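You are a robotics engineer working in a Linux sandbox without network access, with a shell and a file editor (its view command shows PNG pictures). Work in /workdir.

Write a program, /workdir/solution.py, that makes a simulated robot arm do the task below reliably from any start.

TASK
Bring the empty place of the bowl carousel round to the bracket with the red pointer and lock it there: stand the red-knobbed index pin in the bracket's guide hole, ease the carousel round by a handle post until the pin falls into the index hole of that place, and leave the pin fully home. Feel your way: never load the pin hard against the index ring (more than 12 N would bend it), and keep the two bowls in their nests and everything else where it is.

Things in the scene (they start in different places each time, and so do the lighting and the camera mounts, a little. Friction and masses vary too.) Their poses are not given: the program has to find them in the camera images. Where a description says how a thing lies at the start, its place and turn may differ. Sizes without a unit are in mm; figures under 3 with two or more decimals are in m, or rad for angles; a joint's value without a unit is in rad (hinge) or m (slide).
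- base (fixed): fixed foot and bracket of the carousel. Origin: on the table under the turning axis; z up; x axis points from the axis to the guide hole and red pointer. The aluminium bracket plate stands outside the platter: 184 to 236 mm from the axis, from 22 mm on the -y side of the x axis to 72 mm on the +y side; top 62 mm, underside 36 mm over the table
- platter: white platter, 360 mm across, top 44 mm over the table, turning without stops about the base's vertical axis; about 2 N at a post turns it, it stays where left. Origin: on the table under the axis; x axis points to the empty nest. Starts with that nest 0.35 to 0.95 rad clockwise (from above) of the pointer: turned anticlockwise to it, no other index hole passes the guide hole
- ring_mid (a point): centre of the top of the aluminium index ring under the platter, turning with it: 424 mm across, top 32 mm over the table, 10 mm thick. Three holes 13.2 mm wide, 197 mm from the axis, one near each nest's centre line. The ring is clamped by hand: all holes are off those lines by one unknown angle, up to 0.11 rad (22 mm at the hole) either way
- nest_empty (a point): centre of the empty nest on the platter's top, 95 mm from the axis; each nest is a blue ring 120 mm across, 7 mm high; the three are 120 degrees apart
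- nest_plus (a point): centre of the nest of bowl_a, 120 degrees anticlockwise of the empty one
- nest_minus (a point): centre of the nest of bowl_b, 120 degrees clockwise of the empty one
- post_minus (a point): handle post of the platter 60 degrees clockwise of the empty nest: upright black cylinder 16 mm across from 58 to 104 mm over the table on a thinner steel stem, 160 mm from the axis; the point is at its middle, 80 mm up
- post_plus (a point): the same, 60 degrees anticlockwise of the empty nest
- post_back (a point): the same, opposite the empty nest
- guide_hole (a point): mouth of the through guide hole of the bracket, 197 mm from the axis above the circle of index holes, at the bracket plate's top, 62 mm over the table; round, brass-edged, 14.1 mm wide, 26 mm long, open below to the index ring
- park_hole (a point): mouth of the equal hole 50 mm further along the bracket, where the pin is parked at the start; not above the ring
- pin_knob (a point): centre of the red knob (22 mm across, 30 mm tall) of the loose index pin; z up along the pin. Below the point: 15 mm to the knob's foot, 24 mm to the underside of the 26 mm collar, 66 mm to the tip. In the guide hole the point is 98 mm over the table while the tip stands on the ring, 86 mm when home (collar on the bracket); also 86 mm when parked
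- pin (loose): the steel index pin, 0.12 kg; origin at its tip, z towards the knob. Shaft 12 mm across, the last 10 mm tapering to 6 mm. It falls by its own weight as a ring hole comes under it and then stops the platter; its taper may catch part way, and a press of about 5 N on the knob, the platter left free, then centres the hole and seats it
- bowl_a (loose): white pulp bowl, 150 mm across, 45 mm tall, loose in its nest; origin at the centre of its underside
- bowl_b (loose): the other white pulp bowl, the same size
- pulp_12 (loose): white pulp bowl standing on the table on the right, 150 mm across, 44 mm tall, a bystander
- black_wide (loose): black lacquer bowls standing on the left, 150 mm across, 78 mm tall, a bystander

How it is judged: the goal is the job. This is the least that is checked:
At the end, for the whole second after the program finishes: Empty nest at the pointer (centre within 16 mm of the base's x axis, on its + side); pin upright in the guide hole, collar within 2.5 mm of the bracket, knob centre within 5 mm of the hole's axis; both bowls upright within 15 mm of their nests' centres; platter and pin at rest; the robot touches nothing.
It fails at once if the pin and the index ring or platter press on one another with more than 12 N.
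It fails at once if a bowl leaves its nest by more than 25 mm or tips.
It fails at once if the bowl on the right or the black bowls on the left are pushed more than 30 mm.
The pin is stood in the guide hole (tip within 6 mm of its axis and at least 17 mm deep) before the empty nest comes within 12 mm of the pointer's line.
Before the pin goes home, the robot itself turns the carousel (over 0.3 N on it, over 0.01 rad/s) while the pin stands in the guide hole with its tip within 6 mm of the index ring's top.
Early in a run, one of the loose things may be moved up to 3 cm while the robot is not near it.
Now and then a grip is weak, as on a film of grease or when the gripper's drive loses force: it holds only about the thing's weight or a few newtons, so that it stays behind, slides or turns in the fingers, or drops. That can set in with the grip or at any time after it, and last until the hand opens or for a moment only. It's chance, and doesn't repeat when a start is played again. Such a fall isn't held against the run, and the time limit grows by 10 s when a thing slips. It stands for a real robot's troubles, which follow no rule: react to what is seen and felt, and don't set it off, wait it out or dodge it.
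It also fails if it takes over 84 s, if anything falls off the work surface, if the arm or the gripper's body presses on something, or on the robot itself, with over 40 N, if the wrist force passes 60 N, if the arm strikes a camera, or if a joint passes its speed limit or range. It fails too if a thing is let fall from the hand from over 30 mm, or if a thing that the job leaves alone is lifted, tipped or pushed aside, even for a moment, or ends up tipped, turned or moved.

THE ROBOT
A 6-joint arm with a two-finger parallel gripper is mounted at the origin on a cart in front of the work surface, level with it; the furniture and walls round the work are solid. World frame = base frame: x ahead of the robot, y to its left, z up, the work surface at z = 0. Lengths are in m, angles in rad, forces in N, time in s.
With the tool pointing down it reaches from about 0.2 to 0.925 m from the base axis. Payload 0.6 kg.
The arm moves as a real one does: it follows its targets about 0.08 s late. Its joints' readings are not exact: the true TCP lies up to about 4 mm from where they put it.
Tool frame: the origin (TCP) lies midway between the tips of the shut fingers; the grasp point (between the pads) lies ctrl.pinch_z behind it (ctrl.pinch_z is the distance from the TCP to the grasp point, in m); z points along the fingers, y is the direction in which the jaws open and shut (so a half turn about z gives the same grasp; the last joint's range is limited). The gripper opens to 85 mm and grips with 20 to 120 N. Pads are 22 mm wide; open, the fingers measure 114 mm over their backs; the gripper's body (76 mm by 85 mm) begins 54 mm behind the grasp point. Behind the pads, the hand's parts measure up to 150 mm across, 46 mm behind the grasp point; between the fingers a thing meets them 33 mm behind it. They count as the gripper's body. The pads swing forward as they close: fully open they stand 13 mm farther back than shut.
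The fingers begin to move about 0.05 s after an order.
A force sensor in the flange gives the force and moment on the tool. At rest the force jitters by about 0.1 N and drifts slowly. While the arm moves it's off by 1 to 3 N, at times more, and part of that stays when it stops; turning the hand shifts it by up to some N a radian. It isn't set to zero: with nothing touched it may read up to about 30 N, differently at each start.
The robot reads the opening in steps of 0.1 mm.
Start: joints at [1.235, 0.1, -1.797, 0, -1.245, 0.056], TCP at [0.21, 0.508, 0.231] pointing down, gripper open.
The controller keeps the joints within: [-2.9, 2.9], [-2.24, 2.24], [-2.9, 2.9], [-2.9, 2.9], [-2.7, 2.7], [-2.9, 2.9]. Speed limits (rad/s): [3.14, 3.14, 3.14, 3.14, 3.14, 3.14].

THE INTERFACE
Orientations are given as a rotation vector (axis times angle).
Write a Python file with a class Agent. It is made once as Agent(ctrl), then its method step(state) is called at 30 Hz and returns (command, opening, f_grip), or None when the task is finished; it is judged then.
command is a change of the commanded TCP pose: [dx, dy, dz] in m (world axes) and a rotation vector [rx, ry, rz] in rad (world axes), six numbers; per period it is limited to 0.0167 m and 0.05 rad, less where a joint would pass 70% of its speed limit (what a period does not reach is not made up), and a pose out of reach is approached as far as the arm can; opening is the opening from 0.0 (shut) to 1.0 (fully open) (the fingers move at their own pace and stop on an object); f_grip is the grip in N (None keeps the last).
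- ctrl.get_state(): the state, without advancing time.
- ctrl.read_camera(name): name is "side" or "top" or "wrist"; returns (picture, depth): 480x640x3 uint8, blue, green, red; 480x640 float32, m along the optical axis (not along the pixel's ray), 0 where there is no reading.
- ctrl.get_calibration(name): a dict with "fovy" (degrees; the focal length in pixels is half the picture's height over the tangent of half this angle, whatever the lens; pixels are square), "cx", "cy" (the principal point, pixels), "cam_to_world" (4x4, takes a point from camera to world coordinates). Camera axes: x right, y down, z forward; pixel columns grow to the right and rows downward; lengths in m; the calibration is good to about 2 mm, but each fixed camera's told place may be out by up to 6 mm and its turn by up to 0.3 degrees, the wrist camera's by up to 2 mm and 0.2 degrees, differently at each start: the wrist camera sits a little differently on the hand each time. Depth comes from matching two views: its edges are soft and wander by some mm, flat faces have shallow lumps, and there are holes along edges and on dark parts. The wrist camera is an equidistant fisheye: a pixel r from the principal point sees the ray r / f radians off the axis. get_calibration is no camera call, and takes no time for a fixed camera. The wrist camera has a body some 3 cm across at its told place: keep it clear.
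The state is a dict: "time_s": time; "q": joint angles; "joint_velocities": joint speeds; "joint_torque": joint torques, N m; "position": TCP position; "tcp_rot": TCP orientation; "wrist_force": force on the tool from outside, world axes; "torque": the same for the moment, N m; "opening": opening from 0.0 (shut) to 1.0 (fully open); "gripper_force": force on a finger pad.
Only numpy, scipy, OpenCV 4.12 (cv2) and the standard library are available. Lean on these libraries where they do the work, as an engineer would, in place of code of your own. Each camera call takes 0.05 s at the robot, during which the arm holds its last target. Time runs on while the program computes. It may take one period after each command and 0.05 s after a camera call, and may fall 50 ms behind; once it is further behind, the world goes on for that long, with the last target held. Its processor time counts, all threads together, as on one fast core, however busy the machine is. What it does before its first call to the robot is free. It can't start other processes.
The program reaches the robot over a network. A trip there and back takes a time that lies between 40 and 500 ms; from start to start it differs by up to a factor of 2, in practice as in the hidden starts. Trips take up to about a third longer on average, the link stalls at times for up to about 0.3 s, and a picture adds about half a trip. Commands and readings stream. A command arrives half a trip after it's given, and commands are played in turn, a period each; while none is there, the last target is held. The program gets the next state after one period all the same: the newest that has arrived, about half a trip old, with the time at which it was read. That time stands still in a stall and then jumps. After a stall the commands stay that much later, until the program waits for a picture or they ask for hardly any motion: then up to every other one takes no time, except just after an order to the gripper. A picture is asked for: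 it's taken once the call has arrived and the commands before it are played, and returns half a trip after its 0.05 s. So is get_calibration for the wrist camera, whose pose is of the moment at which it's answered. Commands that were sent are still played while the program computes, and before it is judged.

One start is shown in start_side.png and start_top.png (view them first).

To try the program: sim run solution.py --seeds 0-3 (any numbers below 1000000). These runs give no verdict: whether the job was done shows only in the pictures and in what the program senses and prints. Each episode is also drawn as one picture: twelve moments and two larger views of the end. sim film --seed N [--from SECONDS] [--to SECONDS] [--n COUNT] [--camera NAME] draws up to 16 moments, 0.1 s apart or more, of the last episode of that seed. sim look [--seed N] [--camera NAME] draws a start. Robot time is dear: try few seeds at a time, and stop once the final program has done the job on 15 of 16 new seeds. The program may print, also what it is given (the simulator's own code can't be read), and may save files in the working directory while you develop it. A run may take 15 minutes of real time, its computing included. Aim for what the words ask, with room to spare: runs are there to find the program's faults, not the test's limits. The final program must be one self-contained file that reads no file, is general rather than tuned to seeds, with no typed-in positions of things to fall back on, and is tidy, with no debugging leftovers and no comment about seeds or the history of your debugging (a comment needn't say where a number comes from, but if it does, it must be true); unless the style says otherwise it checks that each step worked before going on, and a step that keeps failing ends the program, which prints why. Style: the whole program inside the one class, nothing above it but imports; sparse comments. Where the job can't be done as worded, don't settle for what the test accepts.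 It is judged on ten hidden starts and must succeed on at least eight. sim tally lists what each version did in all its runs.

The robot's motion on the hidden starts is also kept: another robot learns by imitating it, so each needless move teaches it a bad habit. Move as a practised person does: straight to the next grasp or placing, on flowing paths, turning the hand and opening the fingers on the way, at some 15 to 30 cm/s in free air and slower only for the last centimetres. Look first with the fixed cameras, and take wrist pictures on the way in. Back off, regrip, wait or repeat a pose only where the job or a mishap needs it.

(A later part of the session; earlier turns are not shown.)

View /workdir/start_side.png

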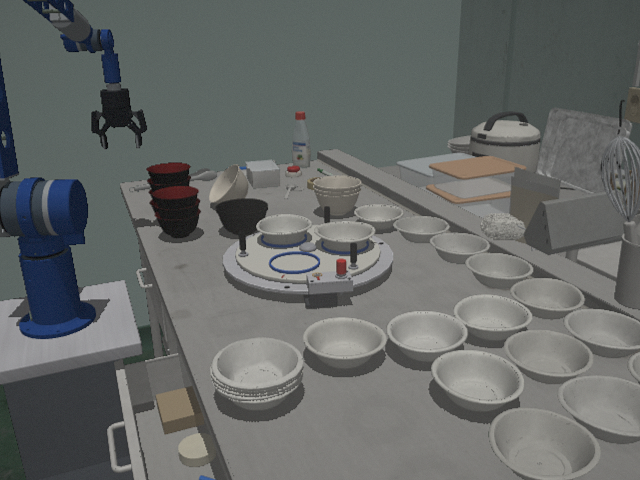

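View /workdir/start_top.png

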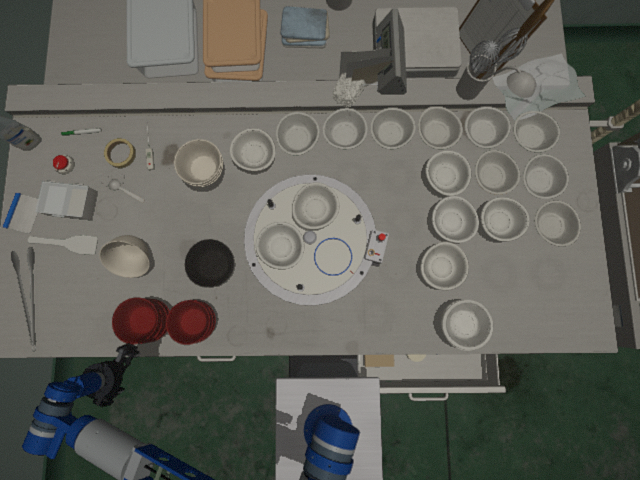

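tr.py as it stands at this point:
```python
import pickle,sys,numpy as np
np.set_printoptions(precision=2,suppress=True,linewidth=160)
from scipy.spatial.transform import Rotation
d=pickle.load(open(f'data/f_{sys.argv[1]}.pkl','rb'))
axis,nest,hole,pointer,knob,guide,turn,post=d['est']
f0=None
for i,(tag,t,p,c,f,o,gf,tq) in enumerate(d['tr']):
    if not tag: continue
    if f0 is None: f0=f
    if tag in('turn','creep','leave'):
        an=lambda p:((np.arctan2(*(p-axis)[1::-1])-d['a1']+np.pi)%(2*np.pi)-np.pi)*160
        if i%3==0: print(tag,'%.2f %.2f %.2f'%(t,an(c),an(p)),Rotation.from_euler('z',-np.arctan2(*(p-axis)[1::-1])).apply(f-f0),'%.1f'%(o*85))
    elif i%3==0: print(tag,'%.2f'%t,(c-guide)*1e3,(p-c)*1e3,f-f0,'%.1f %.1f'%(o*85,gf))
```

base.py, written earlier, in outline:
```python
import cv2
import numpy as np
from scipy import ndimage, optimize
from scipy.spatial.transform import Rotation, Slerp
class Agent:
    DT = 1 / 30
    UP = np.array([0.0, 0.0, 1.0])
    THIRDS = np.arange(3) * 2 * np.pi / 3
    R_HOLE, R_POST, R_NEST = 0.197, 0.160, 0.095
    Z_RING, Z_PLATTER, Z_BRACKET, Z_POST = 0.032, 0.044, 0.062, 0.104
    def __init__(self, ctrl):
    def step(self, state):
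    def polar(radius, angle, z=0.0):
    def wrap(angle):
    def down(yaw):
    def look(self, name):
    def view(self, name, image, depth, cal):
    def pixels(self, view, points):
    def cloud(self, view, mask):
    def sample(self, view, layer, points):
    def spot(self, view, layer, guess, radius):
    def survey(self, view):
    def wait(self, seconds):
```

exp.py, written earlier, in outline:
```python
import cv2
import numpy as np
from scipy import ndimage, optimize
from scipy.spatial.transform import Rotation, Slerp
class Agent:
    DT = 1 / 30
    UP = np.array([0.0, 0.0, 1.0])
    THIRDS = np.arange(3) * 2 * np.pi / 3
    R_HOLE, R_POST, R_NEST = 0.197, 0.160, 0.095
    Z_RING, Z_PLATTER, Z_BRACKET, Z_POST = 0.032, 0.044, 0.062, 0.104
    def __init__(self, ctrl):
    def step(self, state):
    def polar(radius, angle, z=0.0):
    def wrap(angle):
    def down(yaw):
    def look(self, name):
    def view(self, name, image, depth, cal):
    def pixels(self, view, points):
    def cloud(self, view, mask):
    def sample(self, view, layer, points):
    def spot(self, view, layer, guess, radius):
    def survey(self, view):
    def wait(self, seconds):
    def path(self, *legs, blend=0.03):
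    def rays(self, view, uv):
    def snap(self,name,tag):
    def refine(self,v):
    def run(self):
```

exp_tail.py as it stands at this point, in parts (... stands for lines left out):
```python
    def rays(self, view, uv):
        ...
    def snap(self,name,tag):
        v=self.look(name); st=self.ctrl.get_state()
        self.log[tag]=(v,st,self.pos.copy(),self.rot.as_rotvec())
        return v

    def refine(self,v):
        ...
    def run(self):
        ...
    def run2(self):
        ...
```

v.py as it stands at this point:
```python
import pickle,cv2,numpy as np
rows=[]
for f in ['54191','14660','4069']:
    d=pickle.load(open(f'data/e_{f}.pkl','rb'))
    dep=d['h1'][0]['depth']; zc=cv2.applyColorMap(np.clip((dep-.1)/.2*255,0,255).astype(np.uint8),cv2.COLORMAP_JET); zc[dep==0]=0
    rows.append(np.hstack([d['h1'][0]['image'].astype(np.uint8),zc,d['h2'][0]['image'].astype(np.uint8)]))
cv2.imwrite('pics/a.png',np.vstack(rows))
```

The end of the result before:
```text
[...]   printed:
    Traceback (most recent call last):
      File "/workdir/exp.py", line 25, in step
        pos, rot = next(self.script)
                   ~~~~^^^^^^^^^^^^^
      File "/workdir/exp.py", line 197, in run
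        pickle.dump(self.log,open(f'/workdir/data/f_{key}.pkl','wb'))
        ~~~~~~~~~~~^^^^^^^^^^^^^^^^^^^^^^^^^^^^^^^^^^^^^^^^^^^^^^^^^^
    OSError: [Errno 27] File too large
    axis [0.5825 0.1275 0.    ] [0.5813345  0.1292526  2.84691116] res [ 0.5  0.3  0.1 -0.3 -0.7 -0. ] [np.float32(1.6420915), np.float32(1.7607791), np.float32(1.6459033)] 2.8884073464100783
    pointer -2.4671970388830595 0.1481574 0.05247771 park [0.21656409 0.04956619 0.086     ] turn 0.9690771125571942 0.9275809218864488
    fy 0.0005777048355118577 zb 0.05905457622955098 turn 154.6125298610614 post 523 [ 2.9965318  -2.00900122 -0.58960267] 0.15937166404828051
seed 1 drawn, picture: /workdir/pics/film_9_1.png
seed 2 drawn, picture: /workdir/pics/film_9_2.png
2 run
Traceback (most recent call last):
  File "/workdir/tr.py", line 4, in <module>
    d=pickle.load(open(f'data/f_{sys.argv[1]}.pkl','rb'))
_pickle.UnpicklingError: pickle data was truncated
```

```bash
cd /workdir; ls -la data; python3 - <<'E'
s=open('exp_tail.py').read()
s=s.replace("self.log[tag]=(v,st,","self.log[tag]=(dict(v,image=v['image'].astype(np.uint8),depth=v['depth'] if name=='wrist' or tag[0]=='s' else None),st,")
s=s.replace("i%10==0","i%15==0")
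open('exp_tail.py','w').write(s)
E
cat base.py exp_tail.py > exp.py; sim run exp.py --seeds 1-2 | grep -v '^    [ap]'; python3 tr.py 14660
```

View /workdir/pics/film_9_2.png

```text
total 242720
drwxr-xr-x 2 agent agent     4096 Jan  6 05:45 .
drwxr-xr-x 4 agent agent     4096 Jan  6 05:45 ..
-rw-r--r-- 1 agent agent 29497392 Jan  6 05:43 e_14660.pkl
-rw-r--r-- 1 agent agent 29497392 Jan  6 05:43 e_4069.pkl
-rw-r--r-- 1 agent agent 29497392 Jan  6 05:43 e_54191.pkl
-rw-r--r-- 1 agent agent 67108864 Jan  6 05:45 f_14660.pkl
-rw-r--r-- 1 agent agent 67108864 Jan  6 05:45 f_4069.pkl
-rw-r--r-- 1 agent agent  6452958 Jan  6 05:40 p_14660.pkl
-rw-r--r-- 1 agent agent  6452958 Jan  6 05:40 p_4069.pkl
-rw-r--r-- 1 agent agent  6452958 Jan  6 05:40 p_48651.pkl
-rw-r--r-- 1 agent agent  6452958 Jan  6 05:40 p_54191.pkl
seed 1: ran (23.37 s, 0.15 s of it while the program computed)
  peaks (forces smoothed over 0.04 s; joint_speed as a share of its limit): {'wrist_N': 6.95, 'joint_speed': 0.36}
  printed:
    fy -0.0009431350096817653 zb 0.05993410425042034 turn 111.85243352521881 post 607 [-2.43543963 -0.13541115 -0.77757291] 0.1599921079984119
seed 2: ran (24.16 s, 0.17 s of it while the program computed)
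  peaks (forces smoothed over 0.04 s; joint_speed as a share of its limit): {'wrist_N': 8.3, 'joint_speed': 0.39}
  printed:
    fy 0.0005771500537391679 zb 0.0590545370906962 turn 154.61213402333505 post 523 [ 2.99425485 -2.00968297 -0.58967788] 0.1593737203629659
seed 1 drawn, picture: /workdir/pics/film_11_1.png
seed 2 drawn, picture: /workdir/pics/film_11_2.png
2 run
down 3.76 [ 40.53 -20.91  80.97] [-0.04  0.83  0.75] [ 0.22  0.29 -0.62] 46.0 0.0
down 3.86 [ 40.7  -21.98  77.53] [-0.13  1.9   4.17] [ 0.36  0.81 -0.21] 46.0 0.0
down 3.96 [ 41.16 -25.05  67.72] [ 0.52  4.53 12.37] [-0.35  0.88 -0.18] 46.0 0.0
down 4.05 [ 41.7  -28.63  56.29] [ 0.77  6.2  17.82] [0.06 1.37 0.46] 46.0 0.0
down 4.16 [ 42.14 -31.54  45.49] [ 0.21  5.25 15.86] [0.46 0.45 0.35] 46.0 0.0
down 4.25 [ 42.27 -32.46  36.61] [-0.2   2.88 13.6 ] [ 0.07 -0.62 -0.81] 46.0 0.0
down 4.36 [ 42.28 -32.48  28.59] [-0.16  0.71 10.84] [0.68 0.27 0.16] 46.0 0.0
down 4.46 [ 42.28 -32.48  20.61] [ 0.04  0.4  10.93] [ 0.02 -0.07  0.16] 46.0 0.0
down 4.56 [ 42.28 -32.48  14.1 ] [0.25 0.38 9.84] [0.6  0.45 0.22] 46.0 0.0
down 4.66 [ 42.28 -32.48  12.05] [0.13 0.43 4.6 ] [ 0.72 -0.28 -0.74] 46.0 0.0
close 4.76 [ 42.28 -32.48  12.  ] [-0.26  0.47  0.62] [ 0.58  0.1  -0.5 ] 46.0 0.0
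close 4.86 [ 42.28 -32.48  12.  ] [-0.11  0.46  0.28] [ 0.28  0.58 -0.02] 44.6 0.0
close 4.96 [ 42.28 -32.48  12.  ] [-0.08  0.46  0.28] [-0.03  0.34  0.03] 30.3 0.0
close 5.06 [ 42.28 -32.48  12.  ] [0.12 0.44 0.44] [-0.07  0.65  0.93] 20.8 31.2
close 5.16 [ 42.28 -32.48  12.  ] [0.12 0.44 0.44] [0.14 0.46 0.79] 20.8 31.2
close 5.26 [ 42.28 -32.48  12.  ] [0.13 0.44 0.44] [-0.15  0.7   1.26] 20.8 31.2
close 5.35 [ 42.28 -32.48  12.  ] [0.12 0.44 0.45] [ 0.19  0.56 -0.3 ] 20.8 31.2
close 5.46 [ 42.28 -32.48  12.  ] [0.13 0.46 0.46] [ 0.29  0.31 -0.74] 20.8 31.1
lift 5.76 [ 42.28 -32.48  12.07] [0.16 0.63 0.44] [ 0.    0.62 -1.51] 20.8 31.0
lift 5.85 [ 42.28 -32.48  14.48] [ 0.17  0.64 -1.92] [ 0.1   0.52 -1.41] 20.8 31.0
lift 5.96 [ 42.28 -32.48  21.33] [-0.3   0.69 -7.68] [-0.27  0.41 -2.51] 20.8 31.0
lift 6.06 [ 42.28 -32.48  29.33] [ -0.81   0.75 -10.28] [ 0.56 -0.25 -2.22] 20.8 31.0
lift 6.16 [ 42.28 -32.48  37.33] [-0.04  0.67 -9.6 ] [ 0.72  0.54 -2.9 ] 20.8 31.0
lift 6.26 [ 42.28 -32.48  45.33] [ 0.4   0.63 -9.02] [ 0.02  1.02 -1.93] 20.8 31.0
lift 6.35 [ 42.28 -32.48  53.26] [ 0.36  0.64 -9.62] [-0.41 -0.06 -3.15] 20.8 31.0
lift 6.46 [ 42.28 -32.48  58.86] [ 0.29  0.66 -6.72] [ 0.04  0.33 -2.71] 20.8 31.0
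lift 6.55 [ 42.28 -32.48  60.  ] [ 0.49  0.64 -1.64] [ 0.44  1.11 -1.64] 20.8 31.0
transit 6.98 [ 41.9  -32.19  60.  ] [0.93 0.34 1.19] [ 0.39  0.39 -2.56] 20.8 31.0
transit 7.08 [ 37.93 -29.14  60.  ] [ 4.75 -2.58  1.07] [ 0.64  0.16 -1.45] 20.8 31.0
transit 7.18 [ 30.38 -23.34  60.  ] [ 9.31 -6.35  0.22] [ 0.1  -0.17 -2.8 ] 20.8 31.0
transit 7.28 [ 22.45 -17.25  60.  ] [10.09 -7.24 -0.07] [ 0.77 -1.16 -2.45] 20.8 31.0
transit 7.38 [ 14.52 -11.16  60.  ] [10.39 -7.51  0.19] [-0.11 -0.28 -1.75] 20.8 31.0
transit 7.48 [ 6.66 -5.12 60.  ] [ 9.79 -6.75  0.62] [ 0.47  0.09 -1.57] 20.8 31.0
transit 7.58 [ 1.13 -0.87 60.  ] [ 7.59 -4.95  0.79] [ 0.07 -0.05 -1.86] 20.8 31.0
transit 7.68 [ 0.  0. 60.] [ 2.18 -0.87  0.81] [ 0.16 -0.68 -1.58] 20.8 31.0
insert 7.97 [ 0.    0.   59.76] [0.12 0.94 1.1 ] [ 1.02 -0.09 -1.78] 20.8 31.0
insert 8.07 [ 0.    0.   57.92] [0.1  0.94 2.7 ] [ 0.59  0.1  -1.38] 20.8 31.0
insert 8.18 [ 0.    0.   55.42] [0.77 0.87 4.28] [ 0.66  0.33 -1.06] 20.8 31.0
insert 8.28 [ 0.    0.   52.92] [1.   0.75 4.44] [-0.33  0.22 -1.59] 20.8 31.0
insert 8.38 [ 0.    0.   50.42] [0.55 0.68 4.02] [-0.1   0.03 -0.91] 20.8 31.0
insert 8.47 [ 0.    0.   47.92] [0.36 0.62 3.84] [ 0.35  0.3  -2.12] 20.8 31.0
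insert 8.57 [ 0.    0.   45.42] [0.28 0.58 3.98] [ 0.18  0.1  -1.82] 20.8 31.0
insert 8.68 [ 0.    0.   42.92] [0.31 0.57 4.06] [-0.12  0.14 -1.84] 20.8 31.0
insert 8.78 [ 0.    0.   40.42] [0.26 0.56 4.04] [ 0.03  0.2  -1.81] 20.8 31.0
insert 8.88 [ 0.    0.   37.92] [0.13 0.54 3.99] [-0.31 -0.12 -1.21] 20.8 31.0
insert 8.97 [ 0.    0.   35.42] [0.13 0.53 3.98] [-0.76 -0.02 -1.96] 20.8 31.0
insert 9.07 [ 0.    0.   32.92] [0.14 0.53 3.98] [-0.31 -0.47 -1.74] 20.8 31.0
insert 9.18 [ 0.    0.   30.42] [0.15 0.53 3.99] [ 0.2  -0.42 -1.36] 20.8 31.0
insert 9.28 [ 0.    0.   28.04] [0.15 0.52 3.87] [-0.44  0.22 -1.68] 20.8 31.0
insert 9.38 [ 0.    0.   27.03] [0.14 0.52 2.42] [-0.73 -1.01 -1.46] 20.8 31.0
feel 9.47 [ 0.  0. 27.] [0.08 0.53 0.75] [-0.12 -0.26 -1.64] 20.8 31.0
feel 9.57 [ 0.  0. 27.] [0.09 0.53 0.51] [-0.11 -0.11 -1.43] 20.8 31.0
feel 9.68 [ 0.  0. 27.] [0.09 0.53 0.51] [ 0.02  0.21 -1.61] 20.8 31.0
feel 9.77 [ 0.    0.   26.93] [0.09 0.53 0.58] [ 0.12 -0.14 -1.46] 20.8 31.0
feel 9.88 [ 0.    0.   26.72] [0.1  0.53 0.79] [-0.2   0.15 -1.38] 20.8 31.0
feel 9.97 [ 0.    0.   26.51] [0.17 0.52 0.99] [-0.47 -0.05 -1.69] 20.8 31.0
feel 10.07 [ 0.   0.  26.3] [0.24 0.51 1.17] [-0.55 -0.63 -1.33] 20.8 31.0
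feel 10.18 [ 0.    0.   26.09] [0.25 0.51 1.17] [-0.62 -0.52 -1.17] 20.8 31.0
feel 10.28 [ 0.    0.   25.88] [0.24 0.51 1.1 ] [-0.5  -0.79 -1.79] 20.8 31.0
feel 10.38 [ 0.    0.   25.67] [0.24 0.51 1.04] [-0.42 -0.47 -1.43] 20.8 31.0
feel 10.47 [ 0.    0.   25.46] [0.24 0.51 1.  ] [-0.44 -0.62 -1.51] 20.8 31.0
feel 10.57 [ 0.    0.   25.25] [0.23 0.51 0.98] [-0.63 -0.61 -1.34] 20.8 31.0
feel 10.68 [ 0.    0.   25.04] [0.23 0.51 0.97] [-0.53 -0.59 -1.44] 20.8 31.0
feel 10.78 [ 0.    0.   24.83] [0.23 0.51 0.97] [-0.38 -0.65 -1.63] 20.8 31.0
feel 10.88 [ 0.    0.   24.62] [0.23 0.51 0.97] [-0.35 -0.41 -1.47] 20.8 31.0
feel 10.97 [ 0.    0.   24.41] [0.22 0.51 0.97] [-0.11 -0.61 -0.96] 20.8 31.0
feel 11.07 [ 0.   0.  24.2] [0.22 0.51 0.98] [-0.29 -0.48 -1.35] 20.8 31.0
feel 11.18 [ 0.    0.   23.99] [0.22 0.51 0.97] [-0.22 -0.61 -1.51] 20.8 31.0
feel 11.28 [ 0.    0.   23.78] [0.22 0.51 0.97] [-0.52 -0.44 -1.62] 20.8 31.0
feel 11.37 [ 0.    0.   23.57] [0.22 0.51 0.98] [-0.13 -0.59 -1.46] 20.8 31.0
feel 11.47 [ 0.    0.   23.36] [0.25 0.51 1.13] [-0.9  -0.73  0.55] 20.8 31.2
feel 11.57 [ 0.    0.   23.15] [0.29 0.51 1.3 ] [-1.13 -0.6   2.12] 20.8 31.4
feel 11.68 [ 0.    0.   23.08] [0.35 0.5  1.32] [-1.73 -0.69  4.21] 20.8 31.6
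feel 11.78 [ 0.    0.   23.08] [0.38 0.5  1.29] [-2.29 -0.19  5.46] 20.8 31.7
feel 11.88 [ 0.    0.   23.08] [0.38 0.5  1.29] [-2.37 -0.4   5.38] 20.8 31.7
open 12.17 [ 0.    0.   23.08] [0.38 0.5  1.29] [-2.67 -0.56  5.38] 20.8 31.7
open 12.27 [ 0.    0.   23.08] [1.08 0.61 1.  ] [ 0.59  0.38 -0.64] 29.1 0.0
open 12.37 [ 0.    0.   23.08] [1.09 0.63 0.74] [ 0.14  0.09 -0.33] 34.0 0.0
open 12.47 [ 0.    0.   23.08] [0.97 0.64 0.62] [0.32 0.11 0.23] 34.0 0.0
open 12.57 [ 0.    0.   23.08] [0.91 0.64 0.57] [0.34 0.04 0.16] 34.0 0.0
topost 12.67 [ 0.    0.   23.66] [ 0.88  0.64 -0.03] [0.12 0.19 0.13] 34.0 0.0
topost 12.77 [ 0.    0.   29.66] [ 0.73  0.65 -6.02] [ 0.09 -0.17  0.35] 34.0 0.0
topost 12.86 [ 0.    0.   41.08] [ -0.92   0.73 -15.22] [ 0.07  0.34 -1.49] 34.0 0.0
topost 12.97 [ 0.24  0.1  52.85] [ -1.18   0.64 -15.93] [ 0.37  0.59 -0.43] 34.0 0.0
topost 13.06 [ 4.57  1.95 60.59] [ -4.33  -1.23 -11.38] [-0.4   0.51 -0.64] 34.0 0.0
topost 13.17 [15.38  6.56 62.  ] [-12.05  -4.82  -1.83] [-0.69  0.9   0.84] 34.0 0.0
topost 13.27 [27.61 11.78 62.  ] [-15.55  -6.5    2.54] [ 1.36  1.57 -0.15] 34.0 0.0
topost 13.36 [39.85 16.99 62.  ] [-16.72  -7.08   2.77] [ 1.46  0.76 -0.39] 34.0 0.0
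topost 13.46 [52.08 22.21 62.  ] [-16.86  -7.     2.28] [ 1.46  0.18 -0.13] 34.0 0.0
topost 13.57 [62.62 26.71 60.61] [-14.19  -5.78   3.49] [2.04 1.07 0.44] 34.0 0.0
topost 13.67 [66.4  28.32 53.7 ] [-6.24 -2.47  9.9 ] [ 4.54  2.82 -0.25] 34.0 0.0
topost 13.77 [66.53 28.37 43.8 ] [ 0.66  0.36 15.43] [ 4.39  2.9  -0.02] 34.0 0.0
topost 13.87 [66.53 28.37 33.8 ] [ 1.71  0.83 16.03] [ 3.85  3.06 -0.38] 34.0 0.0
topost 13.96 [66.53 28.37 24.62] [ 0.63  0.81 15.09] [2.54 3.67 0.29] 34.0 0.0
topost 14.07 [66.53 28.37 20.34] [0.08 0.8  8.19] [2.83 2.28 0.13] 34.0 0.0
turn 14.17 -120.85 -121.15 [-2.61  3.77  0.44] 34.0
turn 14.59 -120.67 -120.95 [-2.88  3.41 -0.14] 34.0
turn 14.69 -119.36 -120.82 [-2.52  3.23 -0.52] 34.0
turn 14.79 -116.00 -119.52 [-2.26  3.38 -0.23] 34.0
turn 14.89 -110.79 -116.84 [-2.57  3.09 -0.52] 34.0
turn 14.99 -104.84 -112.25 [-2.49  3.09  0.03] 34.0
turn 15.09 -98.84 -107.73 [-2.49  0.67  2.55] 34.0
turn 15.19 -92.84 -101.18 [-3.07  1.3  -0.16] 34.0
turn 15.29 -86.84 -95.29 [-3.8   0.97  0.83] 34.0
turn 15.39 -80.84 -89.29 [-2.85  2.02  1.58] 34.0
turn 15.49 -74.84 -83.32 [-2.96  1.86  1.16] 34.0
turn 15.53 -68.84 -80.83 [-3.88  1.86  0.83] 34.0
turn 15.69 -62.84 -72.51 [-3.36  2.56  0.51] 34.0
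turn 15.79 -56.84 -68.62 [-2.77  1.74  0.71] 34.0
turn 15.88 -50.84 -62.84 [-2.73  2.36  0.66] 34.0
turn 15.99 -44.84 -56.22 [-1.68  2.36  0.67] 34.0
turn 16.09 -38.84 -50.25 [-1.76  1.9   0.2 ] 34.0
turn 16.19 -32.84 -44.28 [-2.24  2.81  0.29] 34.0
turn 16.29 -26.84 -38.31 [-2.34  3.95  0.77] 34.0
turn 16.39 -20.84 -32.34 [-2.06  3.98  0.19] 34.0
turn 16.49 -14.97 -26.38 [-2.19  3.39  0.14] 34.0
turn 16.59 -10.06 -20.42 [-2.11  4.    0.08] 34.0
turn 16.69 -7.11 -14.62 [-0.7   4.48  0.37] 34.0
turn 16.79 -6.11 -9.64 [-1.02  4.76 -0.53] 34.0
turn 16.89 -6.00 -6.73 [-0.59  5.53 -0.49] 34.0
creep 17.16 -5.80 -5.73 [-0.67  4.67  0.  ] 34.0
creep 17.26 -5.50 -5.63 [-0.65  4.06 -0.97] 34.0
creep 17.36 -5.20 -5.27 [-0.29  4.68 -0.82] 34.0
creep 17.45 -4.90 -4.86 [-0.93  4.86 -0.44] 34.0
creep 17.52 -4.60 -4.59 [-0.34  4.87 -0.92] 34.0
creep 17.82 -4.30 -3.89 [-0.8   4.93 -0.95] 34.0
creep 17.93 -4.00 -3.83 [-0.74  4.68 -0.74] 34.0
creep 18.02 -3.70 -3.51 [-0.71  4.96 -0.9 ] 34.0
creep 18.12 -3.40 -3.17 [-0.44  4.75 -0.65] 34.0
creep 18.23 -3.10 -2.89 [-0.43  4.48 -0.49] 34.0
creep 18.46 -2.80 -2.35 [-0.49  4.29 -0.07] 34.0
creep 18.57 -2.50 -2.26 [-0.88  4.32 -0.02] 34.0
creep 18.67 -2.20 -1.58 [-1.82  6.77 -0.47] 34.0
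creep 18.77 -1.90 -1.18 [-1.03  5.7   0.01] 34.0
creep 18.87 -1.60 -1.16 [-1.17  4.96  0.49] 34.0
creep 19.11 -1.30 -0.72 [-2.27  4.6   0.64] 34.0
creep 19.21 -1.00 -0.66 [-2.68  4.92  0.63] 34.0
creep 19.31 -0.70 -0.42 [-2.24  4.95  0.87] 34.0
creep 19.40 -0.40 -0.27 [-2.5   5.04  0.49] 34.0
creep 19.51 -0.10 0.05 [-2.77  5.06  0.58] 34.0
creep 19.74 0.20 0.55 [-3.11  4.66  0.17] 34.0
creep 19.84 0.50 0.58 [-3.31  4.26  0.27] 34.0
creep 19.94 0.80 0.65 [-3.71  3.83  0.28] 34.0
creep 20.04 1.10 0.72 [-4.21  2.54  1.13] 34.0
creep 20.14 1.40 0.81 [-4.62  1.67  1.35] 34.0
creep 20.39 1.60 0.87 [-4.7   1.25  2.19] 34.0
creep 20.50 1.60 0.87 [-5.08  1.16  1.8 ] 34.0
creep 20.59 1.60 0.87 [-4.92  0.95  2.08] 34.0
creep 20.70 1.60 0.87 [-5.12  1.23  1.99] 34.0
leave 21.12 1.53 0.87 [-5.08  1.04  1.89] 34.0
leave 21.23 -0.45 0.87 [-5.09  0.96  1.66] 34.0
leave 21.32 -3.10 0.82 [-4.1   3.88  0.6 ] 34.0
leave 21.43 -3.40 -0.30 [-1.94  7.34 -1.29] 34.0
leave 21.53 -3.40 -2.61 [-3.3   6.75 -0.85] 34.0
leave 21.63 -3.40 -2.17 [-1.49  7.3  -0.78] 34.0
leave 21.73 -3.40 -1.86 [-1.3   6.86  0.81] 34.0
leave 21.83 -3.40 -2.28 [-2.28  7.4   0.58] 34.0
```

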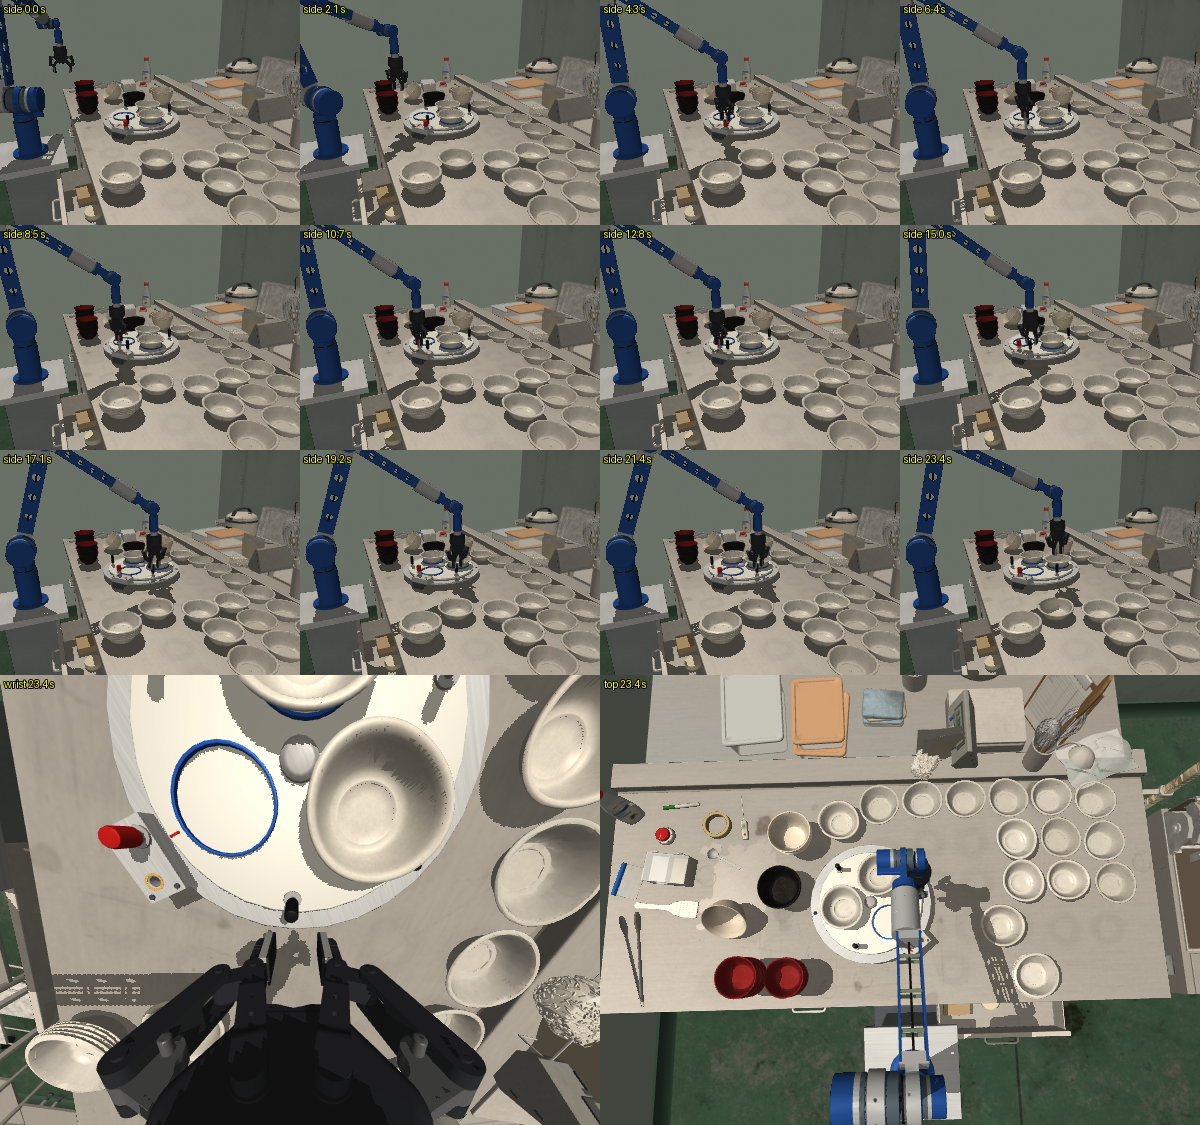

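```bash
cd /workdir; cat > v.py <<'E'
import pickle,cv2,numpy as np
from base import Agent
a=Agent.__new__(Agent)
rows=[]
for f in ['14660','4069']:
    d=pickle.load(open(f'data/f_{f}.pkl','rb'))
    cr=lambda im:cv2.resize(im[200:440,220:420],None,fx=1.6,fy=1.6,interpolation=cv2.INTER_CUBIC)
    def dz(dep):
        zc=cv2.applyColorMap(np.clip((dep-.1)/.13*255,0,255).astype(np.uint8),cv2.COLORMAP_JET); zc[dep==0]=0; return zc
    rows.append(np.hstack([cr(d[k][0]['image']) for k in('g0','g1','g2','g3')]+[cr(dz(d['g2'][0]['depth']))]))
    guide=d['est'][5]
    ims=[]
    ks=[k for k in d if k[0] in 'sc']
    for k in ks:
        v=d[k][0];u,w=a.pixels(v,guide+[0,0,.02]).astype(int)
        im=cv2.resize(v['image'][w-30:w+30,u-20:u+20],None,fx=3,fy=3,interpolation=cv2.INTER_CUBIC); cv2.putText(im,k,(2,12),0,.5,(0,255,255)); ims.append(im)
    r=np.hstack(ims); o=np.zeros((180,1600,3),np.uint8); o[:,:min(1600,r.shape[1])]=r[:,:1600]; rows.append(o)
    rows.append(np.hstack([d['p0'][0]['image'],d['p1'][0]['image'],np.zeros((480,320,3),np.uint8)]))
cv2.imwrite('pics/a.png',np.vstack(rows))
E
python3 v.py; python3 tr.py 4069 | grep -E "feel|creep|leave" 
```

View /workdir/pics/a.png

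```text
feel 9.38 [ 0. -0. 27.] [0.08 0.55 0.76] [-0.3   0.08 -1.51] 20.8 31.2
feel 9.47 [ 0. -0. 27.] [0.09 0.55 0.52] [-0.2   0.07 -1.31] 20.8 31.2
feel 9.57 [ 0. -0. 27.] [0.1  0.56 0.51] [-0.49 -0.11 -1.42] 20.8 31.2
feel 9.62 [ 0.   -0.   26.93] [0.1  0.55 0.58] [-0.4   0.1  -1.48] 20.8 31.2
feel 9.78 [ 0.   -0.   26.72] [0.1  0.55 0.79] [-0.18  0.02 -1.4 ] 20.8 31.2
feel 9.88 [ 0.   -0.   26.51] [0.23 0.56 1.  ] [-0.48 -0.22 -1.66] 20.8 31.2
feel 9.97 [ 0.  -0.  26.3] [0.33 0.57 1.2 ] [-0.35 -0.41 -1.47] 20.8 31.2
feel 10.07 [ 0.   -0.   26.09] [0.32 0.57 1.19] [-0.78 -0.23 -1.66] 20.8 31.2
feel 10.18 [ 0.   -0.   25.88] [0.31 0.57 1.11] [-0.49  0.34 -1.53] 20.8 31.2
feel 10.27 [ 0.   -0.   25.67] [0.3  0.57 1.07] [-0.36 -0.3  -1.78] 20.8 31.2
feel 10.38 [ 0.   -0.   25.46] [0.3  0.57 1.02] [-0.71  0.1  -1.55] 20.8 31.2
feel 10.47 [ 0.   -0.   25.25] [0.29 0.57 1.  ] [-0.39 -0.21 -2.16] 20.8 31.2
feel 10.57 [ 0.   -0.   25.04] [0.28 0.57 0.99] [-0.1  -0.11 -1.79] 20.8 31.2
feel 10.68 [ 0.   -0.   24.83] [0.28 0.57 0.98] [ 0.14  0.06 -1.74] 20.8 31.2
feel 10.78 [ 0.   -0.   24.62] [0.27 0.57 0.98] [-0.17  0.25 -1.54] 20.8 31.2
feel 10.88 [ 0.   -0.   24.41] [0.26 0.57 0.98] [-0.49 -0.32 -1.7 ] 20.8 31.2
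feel 10.97 [ 0.  -0.  24.2] [0.26 0.57 0.97] [ 0.14 -0.25 -1.37] 20.8 31.2
feel 11.07 [ 0.   -0.   23.99] [0.26 0.57 0.97] [ 0.1  -0.21 -1.54] 20.8 31.2
feel 11.18 [ 0.   -0.   23.78] [0.25 0.57 0.97] [-0.18 -0.23 -1.51] 20.8 31.2
feel 11.28 [ 0.   -0.   23.57] [0.24 0.56 0.95] [-0.34  0.2  -1.18] 20.8 31.2
feel 11.38 [ 0.   -0.   23.36] [0.28 0.57 1.04] [-0.53 -0.07  0.06] 20.8 31.3
feel 11.47 [ 0.   -0.   23.15] [0.35 0.58 1.21] [-1.17 -0.32  1.79] 20.8 31.5
feel 11.57 [ 0.   -0.   23.08] [0.42 0.58 1.23] [-1.24 -0.07  3.66] 20.8 31.7
feel 11.68 [ 0.   -0.   23.08] [0.46 0.59 1.2 ] [-2.28 -0.01  5.23] 20.8 31.8
feel 11.78 [ 0.   -0.   23.08] [0.47 0.59 1.2 ] [-2.01  0.52  5.12] 20.8 31.8
creep 17.61 -5.90 -5.88 [-0.06 -0.76 -0.86] 34.0
creep 17.71 -5.60 -5.88 [ 0.77 -0.67 -1.22] 34.0
creep 17.81 -5.30 -5.65 [ 0.11 -0.79 -1.04] 34.0
creep 17.91 -5.00 -5.20 [-0.06 -1.02 -0.81] 34.0
creep 18.01 -4.70 -4.82 [ 0.02 -0.94 -1.04] 34.0
creep 18.24 -4.40 -4.14 [-0.31 -0.11 -0.85] 34.0
creep 18.34 -4.10 -4.12 [-0.05 -0.32 -1.18] 34.0
creep 18.44 -3.80 -3.89 [-0.15 -0.53 -0.59] 34.0
creep 18.54 -3.50 -3.55 [-0.13 -0.86 -1.16] 34.0
creep 18.64 -3.20 -3.24 [-0.46 -0.57 -1.22] 34.0
creep 18.88 -2.90 -2.63 [-0.28 -0.69 -1.55] 34.0
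creep 18.97 -2.60 -2.61 [-0.53 -0.48 -1.5 ] 34.0
creep 18.97 -2.30 -2.61 [-0.53 -0.48 -1.5 ] 34.0
creep 19.17 -2.00 -2.21 [-0.45 -0.81 -1.22] 34.0
creep 19.27 -1.70 -2.17 [-0.37 -0.92 -1.41] 34.0
creep 19.64 -1.40 -0.61 [-1.65  0.26 -1.6 ] 34.0
creep 19.75 -1.10 -0.60 [-1.41 -0.11 -0.79] 34.0
creep 19.84 -0.80 -0.59 [-1.63 -0.35 -0.14] 34.0
creep 19.94 -0.50 -0.43 [-2.6  -0.26 -0.13] 34.0
creep 20.04 -0.20 -0.06 [-2.34 -0.27  0.15] 34.0
creep 20.28 0.10 0.49 [-2.96 -0.77  0.24] 34.0
creep 20.38 0.40 0.53 [-3.17 -1.    0.62] 34.0
creep 20.48 0.70 0.75 [-3.38 -0.32  0.55] 34.0
creep 20.58 1.00 1.04 [-3.23 -0.39  0.21] 34.0
creep 20.68 1.30 1.28 [-3.53 -0.36  0.46] 34.0
creep 20.91 1.60 1.43 [-3.94 -2.37  1.83] 34.0
creep 21.02 1.90 1.46 [-4.56 -2.35  2.14] 34.0
creep 21.12 2.20 1.55 [-4.57 -3.79  2.88] 34.0
creep 21.21 2.40 1.59 [-4.77 -4.53  3.54] 34.0
creep 21.31 2.40 1.62 [-4.89 -4.92  3.66] 34.0
creep 21.42 2.40 1.63 [-5.06 -4.39  3.64] 34.0
creep 21.52 2.40 1.62 [-4.79 -5.08  3.55] 34.0
leave 21.93 2.33 1.62 [-4.83 -4.82  3.63] 34.0
leave 22.03 0.35 1.63 [-5.08 -4.65  3.62] 34.0
leave 22.13 -2.30 1.57 [-2.91 -1.23  1.91] 34.0
leave 22.23 -2.60 0.08 [-1.59  1.87 -2.02] 34.0
leave 22.34 -2.60 -2.73 [-1.85  2.17 -1.23] 34.0
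leave 22.43 -2.60 -1.96 [-1.82  1.26 -0.98] 34.0
leave 22.53 -2.60 -1.54 [-1.44  2.07 -1.27] 34.0
leave 22.63 -2.60 -1.64 [-1.98  1.91  0.07] 34.0
```

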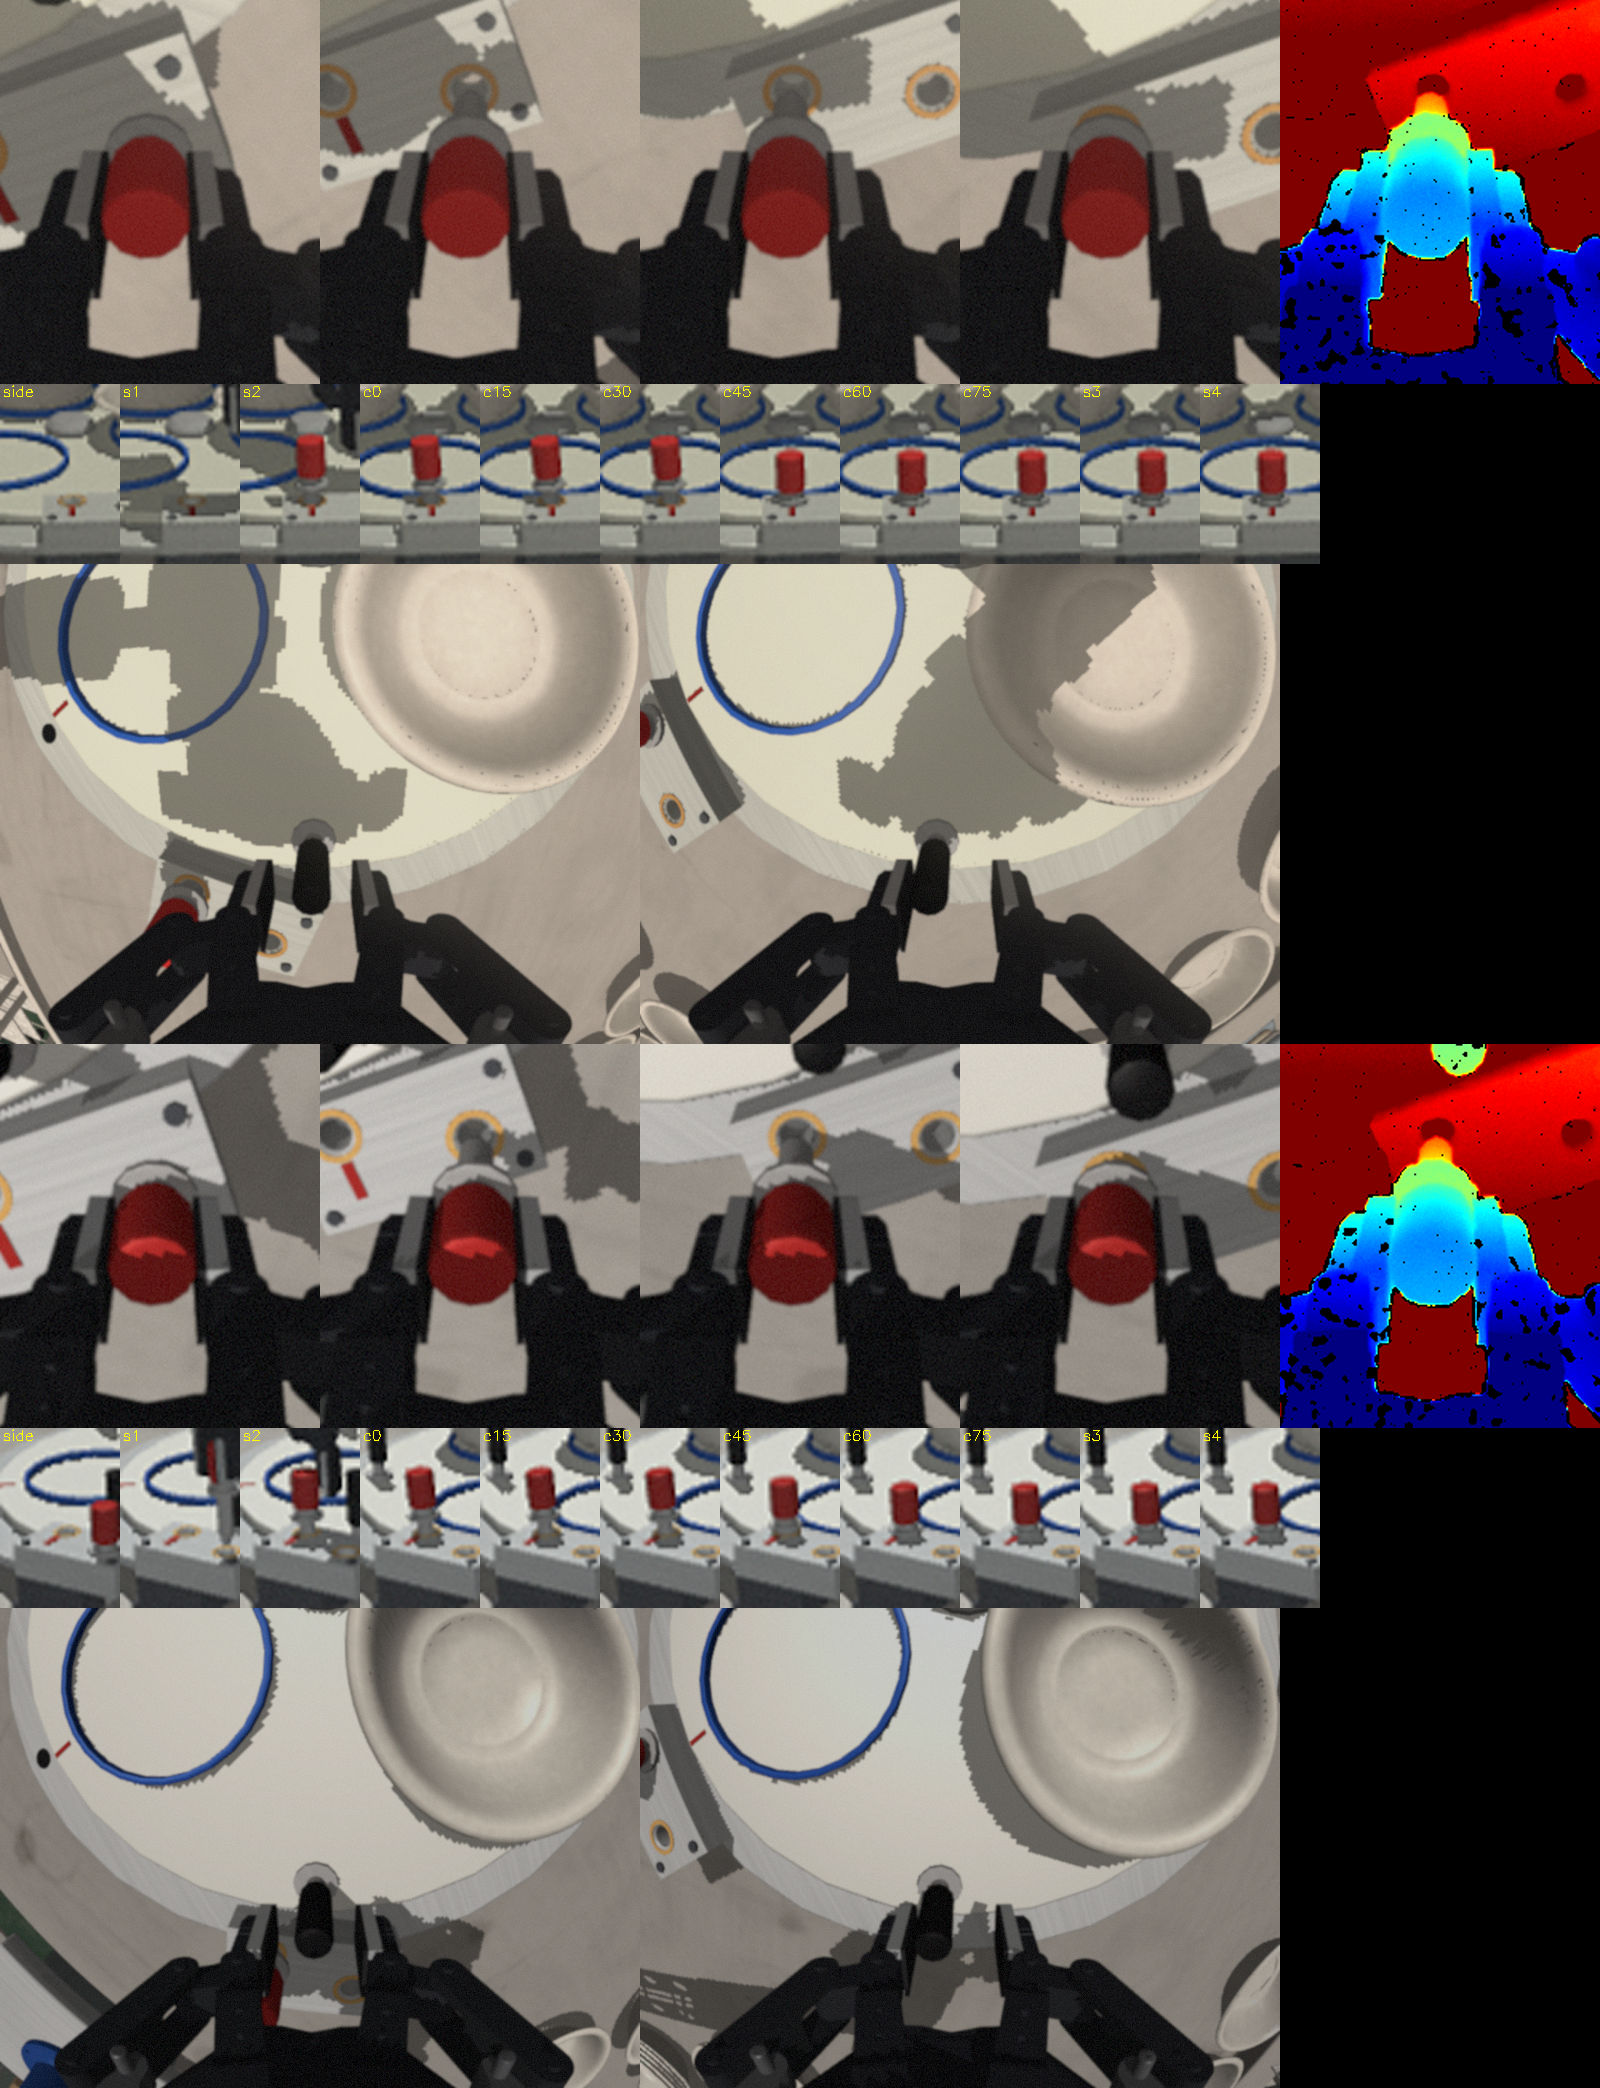

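```bash
cd /workdir; cat > t4.py <<'E'
import pickle,numpy as np,time,cv2
from exp import Agent
from scipy import optimize
from scipy.spatial.transform import Rotation
np.set_printoptions(precision=2,suppress=True,linewidth=160)
a=Agent.__new__(Agent)
def sdf(p,c,ax,rad=.011,lo=-.015,hi=.015):
    h=(p-c)@ax; r=np.sqrt(np.maximum(((p-c)**2).sum(-1)-h*h,0))
    a_,b_=r-rad,np.maximum(h-hi,lo-h)
    return np.minimum(np.maximum(a_,b_),0)+np.hypot(np.maximum(a_,0),np.maximum(b_,0))
def blob(v,guess):
    b,g,r=cv2.split(cv2.GaussianBlur(v['image'].astype(np.float32),(0,0),.8))
    n,l,s,c=cv2.connectedComponentsWithStats((r>1.7*g+8).astype(np.uint8))
    uv=a.pixels(v,guess); 
    k=1+np.argmax(s[1:,4]*(np.hypot(*(c[1:]-uv).T)<.03*v['f']/np.linalg.norm(guess-v['eye'])))
    return l==k
for f in ['14660','4069']:
    d=pickle.load(open(f'data/f_{f}.pkl','rb'))
    axis,nest,hole,pointer,knob,guide,turn,post=d['est']
    for k in ['h0','g0','g1','g2','g3']:
        t0=time.time()
        v,st,pos,_=d[k]
        Rt=Rotation.from_rotvec(st['tcp_rot'])
        g0=knob if k=='h0' else pos+[0,0,.012]
        m=blob(v,g0)
        K=a.cloud(v,cv2.erode(m.astype(np.uint8),np.ones((7,7)))>0); K=K[::max(1,len(K)//200)]
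        c=cv2.findContours(m.astype(np.uint8),cv2.RETR_EXTERNAL,cv2.CHAIN_APPROX_NONE)[0][0][::3,0]
        D=a.rays(v,c.astype(float));D/=np.linalg.norm(D,axis=1)[:,None]; t=np.linalg.norm(g0-v['eye'])+np.linspace(-.022,.022,45)
        S=v['eye']+D[:,None]*t[:,None]
        ax=lambda x:Rotation.from_rotvec([x[4],x[5],0]).apply(a.UP)
        fit=optimize.least_squares(lambda x:np.r_[sdf(K,x[:3],ax(x)),sdf(S,x[:3],ax(x)).min(1)+x[3]],[*g0,0,0,0],x_scale=[1e-3]*4+[.05]*2,loss='soft_l1',f_scale=5e-4,xtol=1e-4,ftol=1e-3)
        x=fit.x
        print(f,k,Rt.inv().apply(x[:3]-st['position'])*1e3,x[3]*1e3,np.degrees(Rt.inv().apply(ax(x))[:2]),'rms',np.std(fit.fun)*1e3,time.time()-t0)
        if k in('g1','g2'):
            P=a.cloud(v,np.ones(m.shape,bool)); P=P[np.linalg.norm(P-x[:3],axis=1)<.08]
            q=Rt.inv().apply(P-x[:3]); q=q[abs(q[:,1])<.002]
            print('   ',[(int(z*1e3),np.median(q[(abs(q[:,2]-z)<.001)&(abs(q[:,0])<.016),0]*1e3).round(1).item()) for z in np.arange(-.012,.066,.003) if ((abs(q[:,2]-z)<.001)&(abs(q[:,0])<.016)).any()])
    ref=None
    for k in [k for k in d if k[0] in 'sc' and k!='s1']:
        v=d[k][0]; p=knob if k=='side' else guide+[0,0,.024]
        m=blob(v,p); yy,xx=np.nonzero(m)
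        off=np.array([xx.mean(),yy.mean()])-a.pixels(v,p)
        if ref is None: ref=off
        print(k,m.sum(),(off-ref)/(a.pixels(v,p+[0,0,.001])-a.pixels(v,p))[1])
E
python3 t4.py
```

```text
14660 h0 [-8.12  7.51 57.25] 1.4546267489045204 [-0.09  0.05] rms 0.5436820567008146 0.020610809326171875
14660 g0 [  0.59  -1.02 -12.  ] 0.7111109948311551 [ 1.05 -0.59] rms 0.5339397665575506 0.014621257781982422
14660 g1 [  0.61  -0.96 -11.91] 0.7117222505494811 [0.5  0.17] rms 0.5195932521608285 0.016150712966918945
    [(-12, 10.8), (-9, 11.0), (-6, 11.2), (-3, 11.1), (0, 11.1), (2, 11.0), (5, 10.9), (8, 10.9), (11, 10.6), (14, 9.7), (17, 9.0), (20, 10.8), (23, 12.1), (26, 10.7), (29, 9.6), (32, 8.6), (35, 7.4), (38, 6.1), (41, 5.8), (44, 5.6), (47, 5.7), (50, 5.8), (53, 5.3), (56, 4.8), (59, 3.8), (62, 3.0)]
14660 g2 [  0.56  -0.95 -11.97] 0.6816372872893973 [1.23 0.45] rms 0.5503443079727622 0.014029741287231445
    [(-12, 10.9), (-9, 10.9), (-6, 11.1), (-3, 11.2), (0, 11.0), (2, 11.0), (5, 11.2), (8, 10.8), (11, 10.6), (14, 9.7), (17, 8.4), (20, 11.6), (23, 12.0), (26, 11.4), (32, 8.4), (35, 8.0), (38, 6.6), (41, 6.0), (44, 5.7), (47, 5.7), (50, 5.9), (53, 5.6), (56, 4.3), (59, 3.9)]
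14660 g3 [  0.6   -0.92 -11.94] 0.738040760035228 [0.76 0.08] rms 0.482587971812804 0.012123823165893555
side 130 [-0. -0.]
s2 124 [ 0.96 11.32]
c0 120 [ 4.33 11.04]
c15 121 [ 4.4  10.96]
c30 121 [ 4.44 10.84]
c45 113 [ 0.45 -1.15]
c60 108 [-0.23 -1.19]
c75 108 [-0.23 -1.19]
s3 108 [-0.23 -1.19]
s4 108 [-0.23 -1.19]
4069 h0 [-9.91  1.63 57.97] 1.3944092911601247 [ 0.28 -0.9 ] rms 0.5553832022243711 0.013068914413452148
4069 g0 [ -0.01   0.78 -12.41] 0.6972922678911345 [ 1.08 -0.71] rms 0.480425849477769 0.012455224990844727
4069 g1 [ -0.01   0.68 -12.38] 0.7148168436414203 [ 1.22 -0.28] rms 0.5108725879318309 0.012465715408325195
    [(-12, 11.2), (-9, 11.1), (-6, 11.0), (-3, 11.4), (0, 11.2), (2, 11.0), (5, 10.8), (8, 10.8), (11, 10.7), (14, 9.7), (17, 8.9), (20, 10.3), (23, 12.3), (26, 11.2), (29, 9.7), (32, 8.8), (35, 7.4), (38, 6.3), (41, 5.7), (44, 5.6), (47, 5.8), (50, 6.0), (53, 6.1), (56, 5.4), (59, 4.4), (62, 3.4)]
4069 g2 [ -0.01   0.73 -12.47] 0.7433114514227157 [ 1.14 -0.62] rms 0.5039168299996287 0.014713764190673828
    [(-12, 11.1), (-9, 11.1), (-6, 11.0), (-3, 11.6), (0, 11.3), (2, 11.0), (5, 11.0), (8, 10.7), (11, 10.4), (14, 9.4), (17, 8.7), (20, 10.4), (23, 12.3), (26, 10.9), (29, 10.1), (35, 7.6), (38, 6.4), (41, 5.9), (44, 5.8), (47, 5.7), (50, 5.7), (53, 5.9), (56, 5.2), (59, 4.5), (62, 3.1)]
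4069 g3 [ -0.02   0.73 -12.43] 0.7262777869899836 [ 0.79 -0.05] rms 0.4876885047530464 0.01614093780517578
side 124 [-0. -0.]
s2 99 [0.82 9.99]
c0 98 [ 4.8  10.22]
c15 96 [ 4.91 10.1 ]
c30 97 [ 4.8  10.05]
c45 95 [1.91 2.56]
c60 99 [ 1.32 -2.17]
c75 98 [ 0.73 -2.3 ]
s3 101 [ 0.82 -1.81]
s4 101 [ 0.82 -1.81]
```

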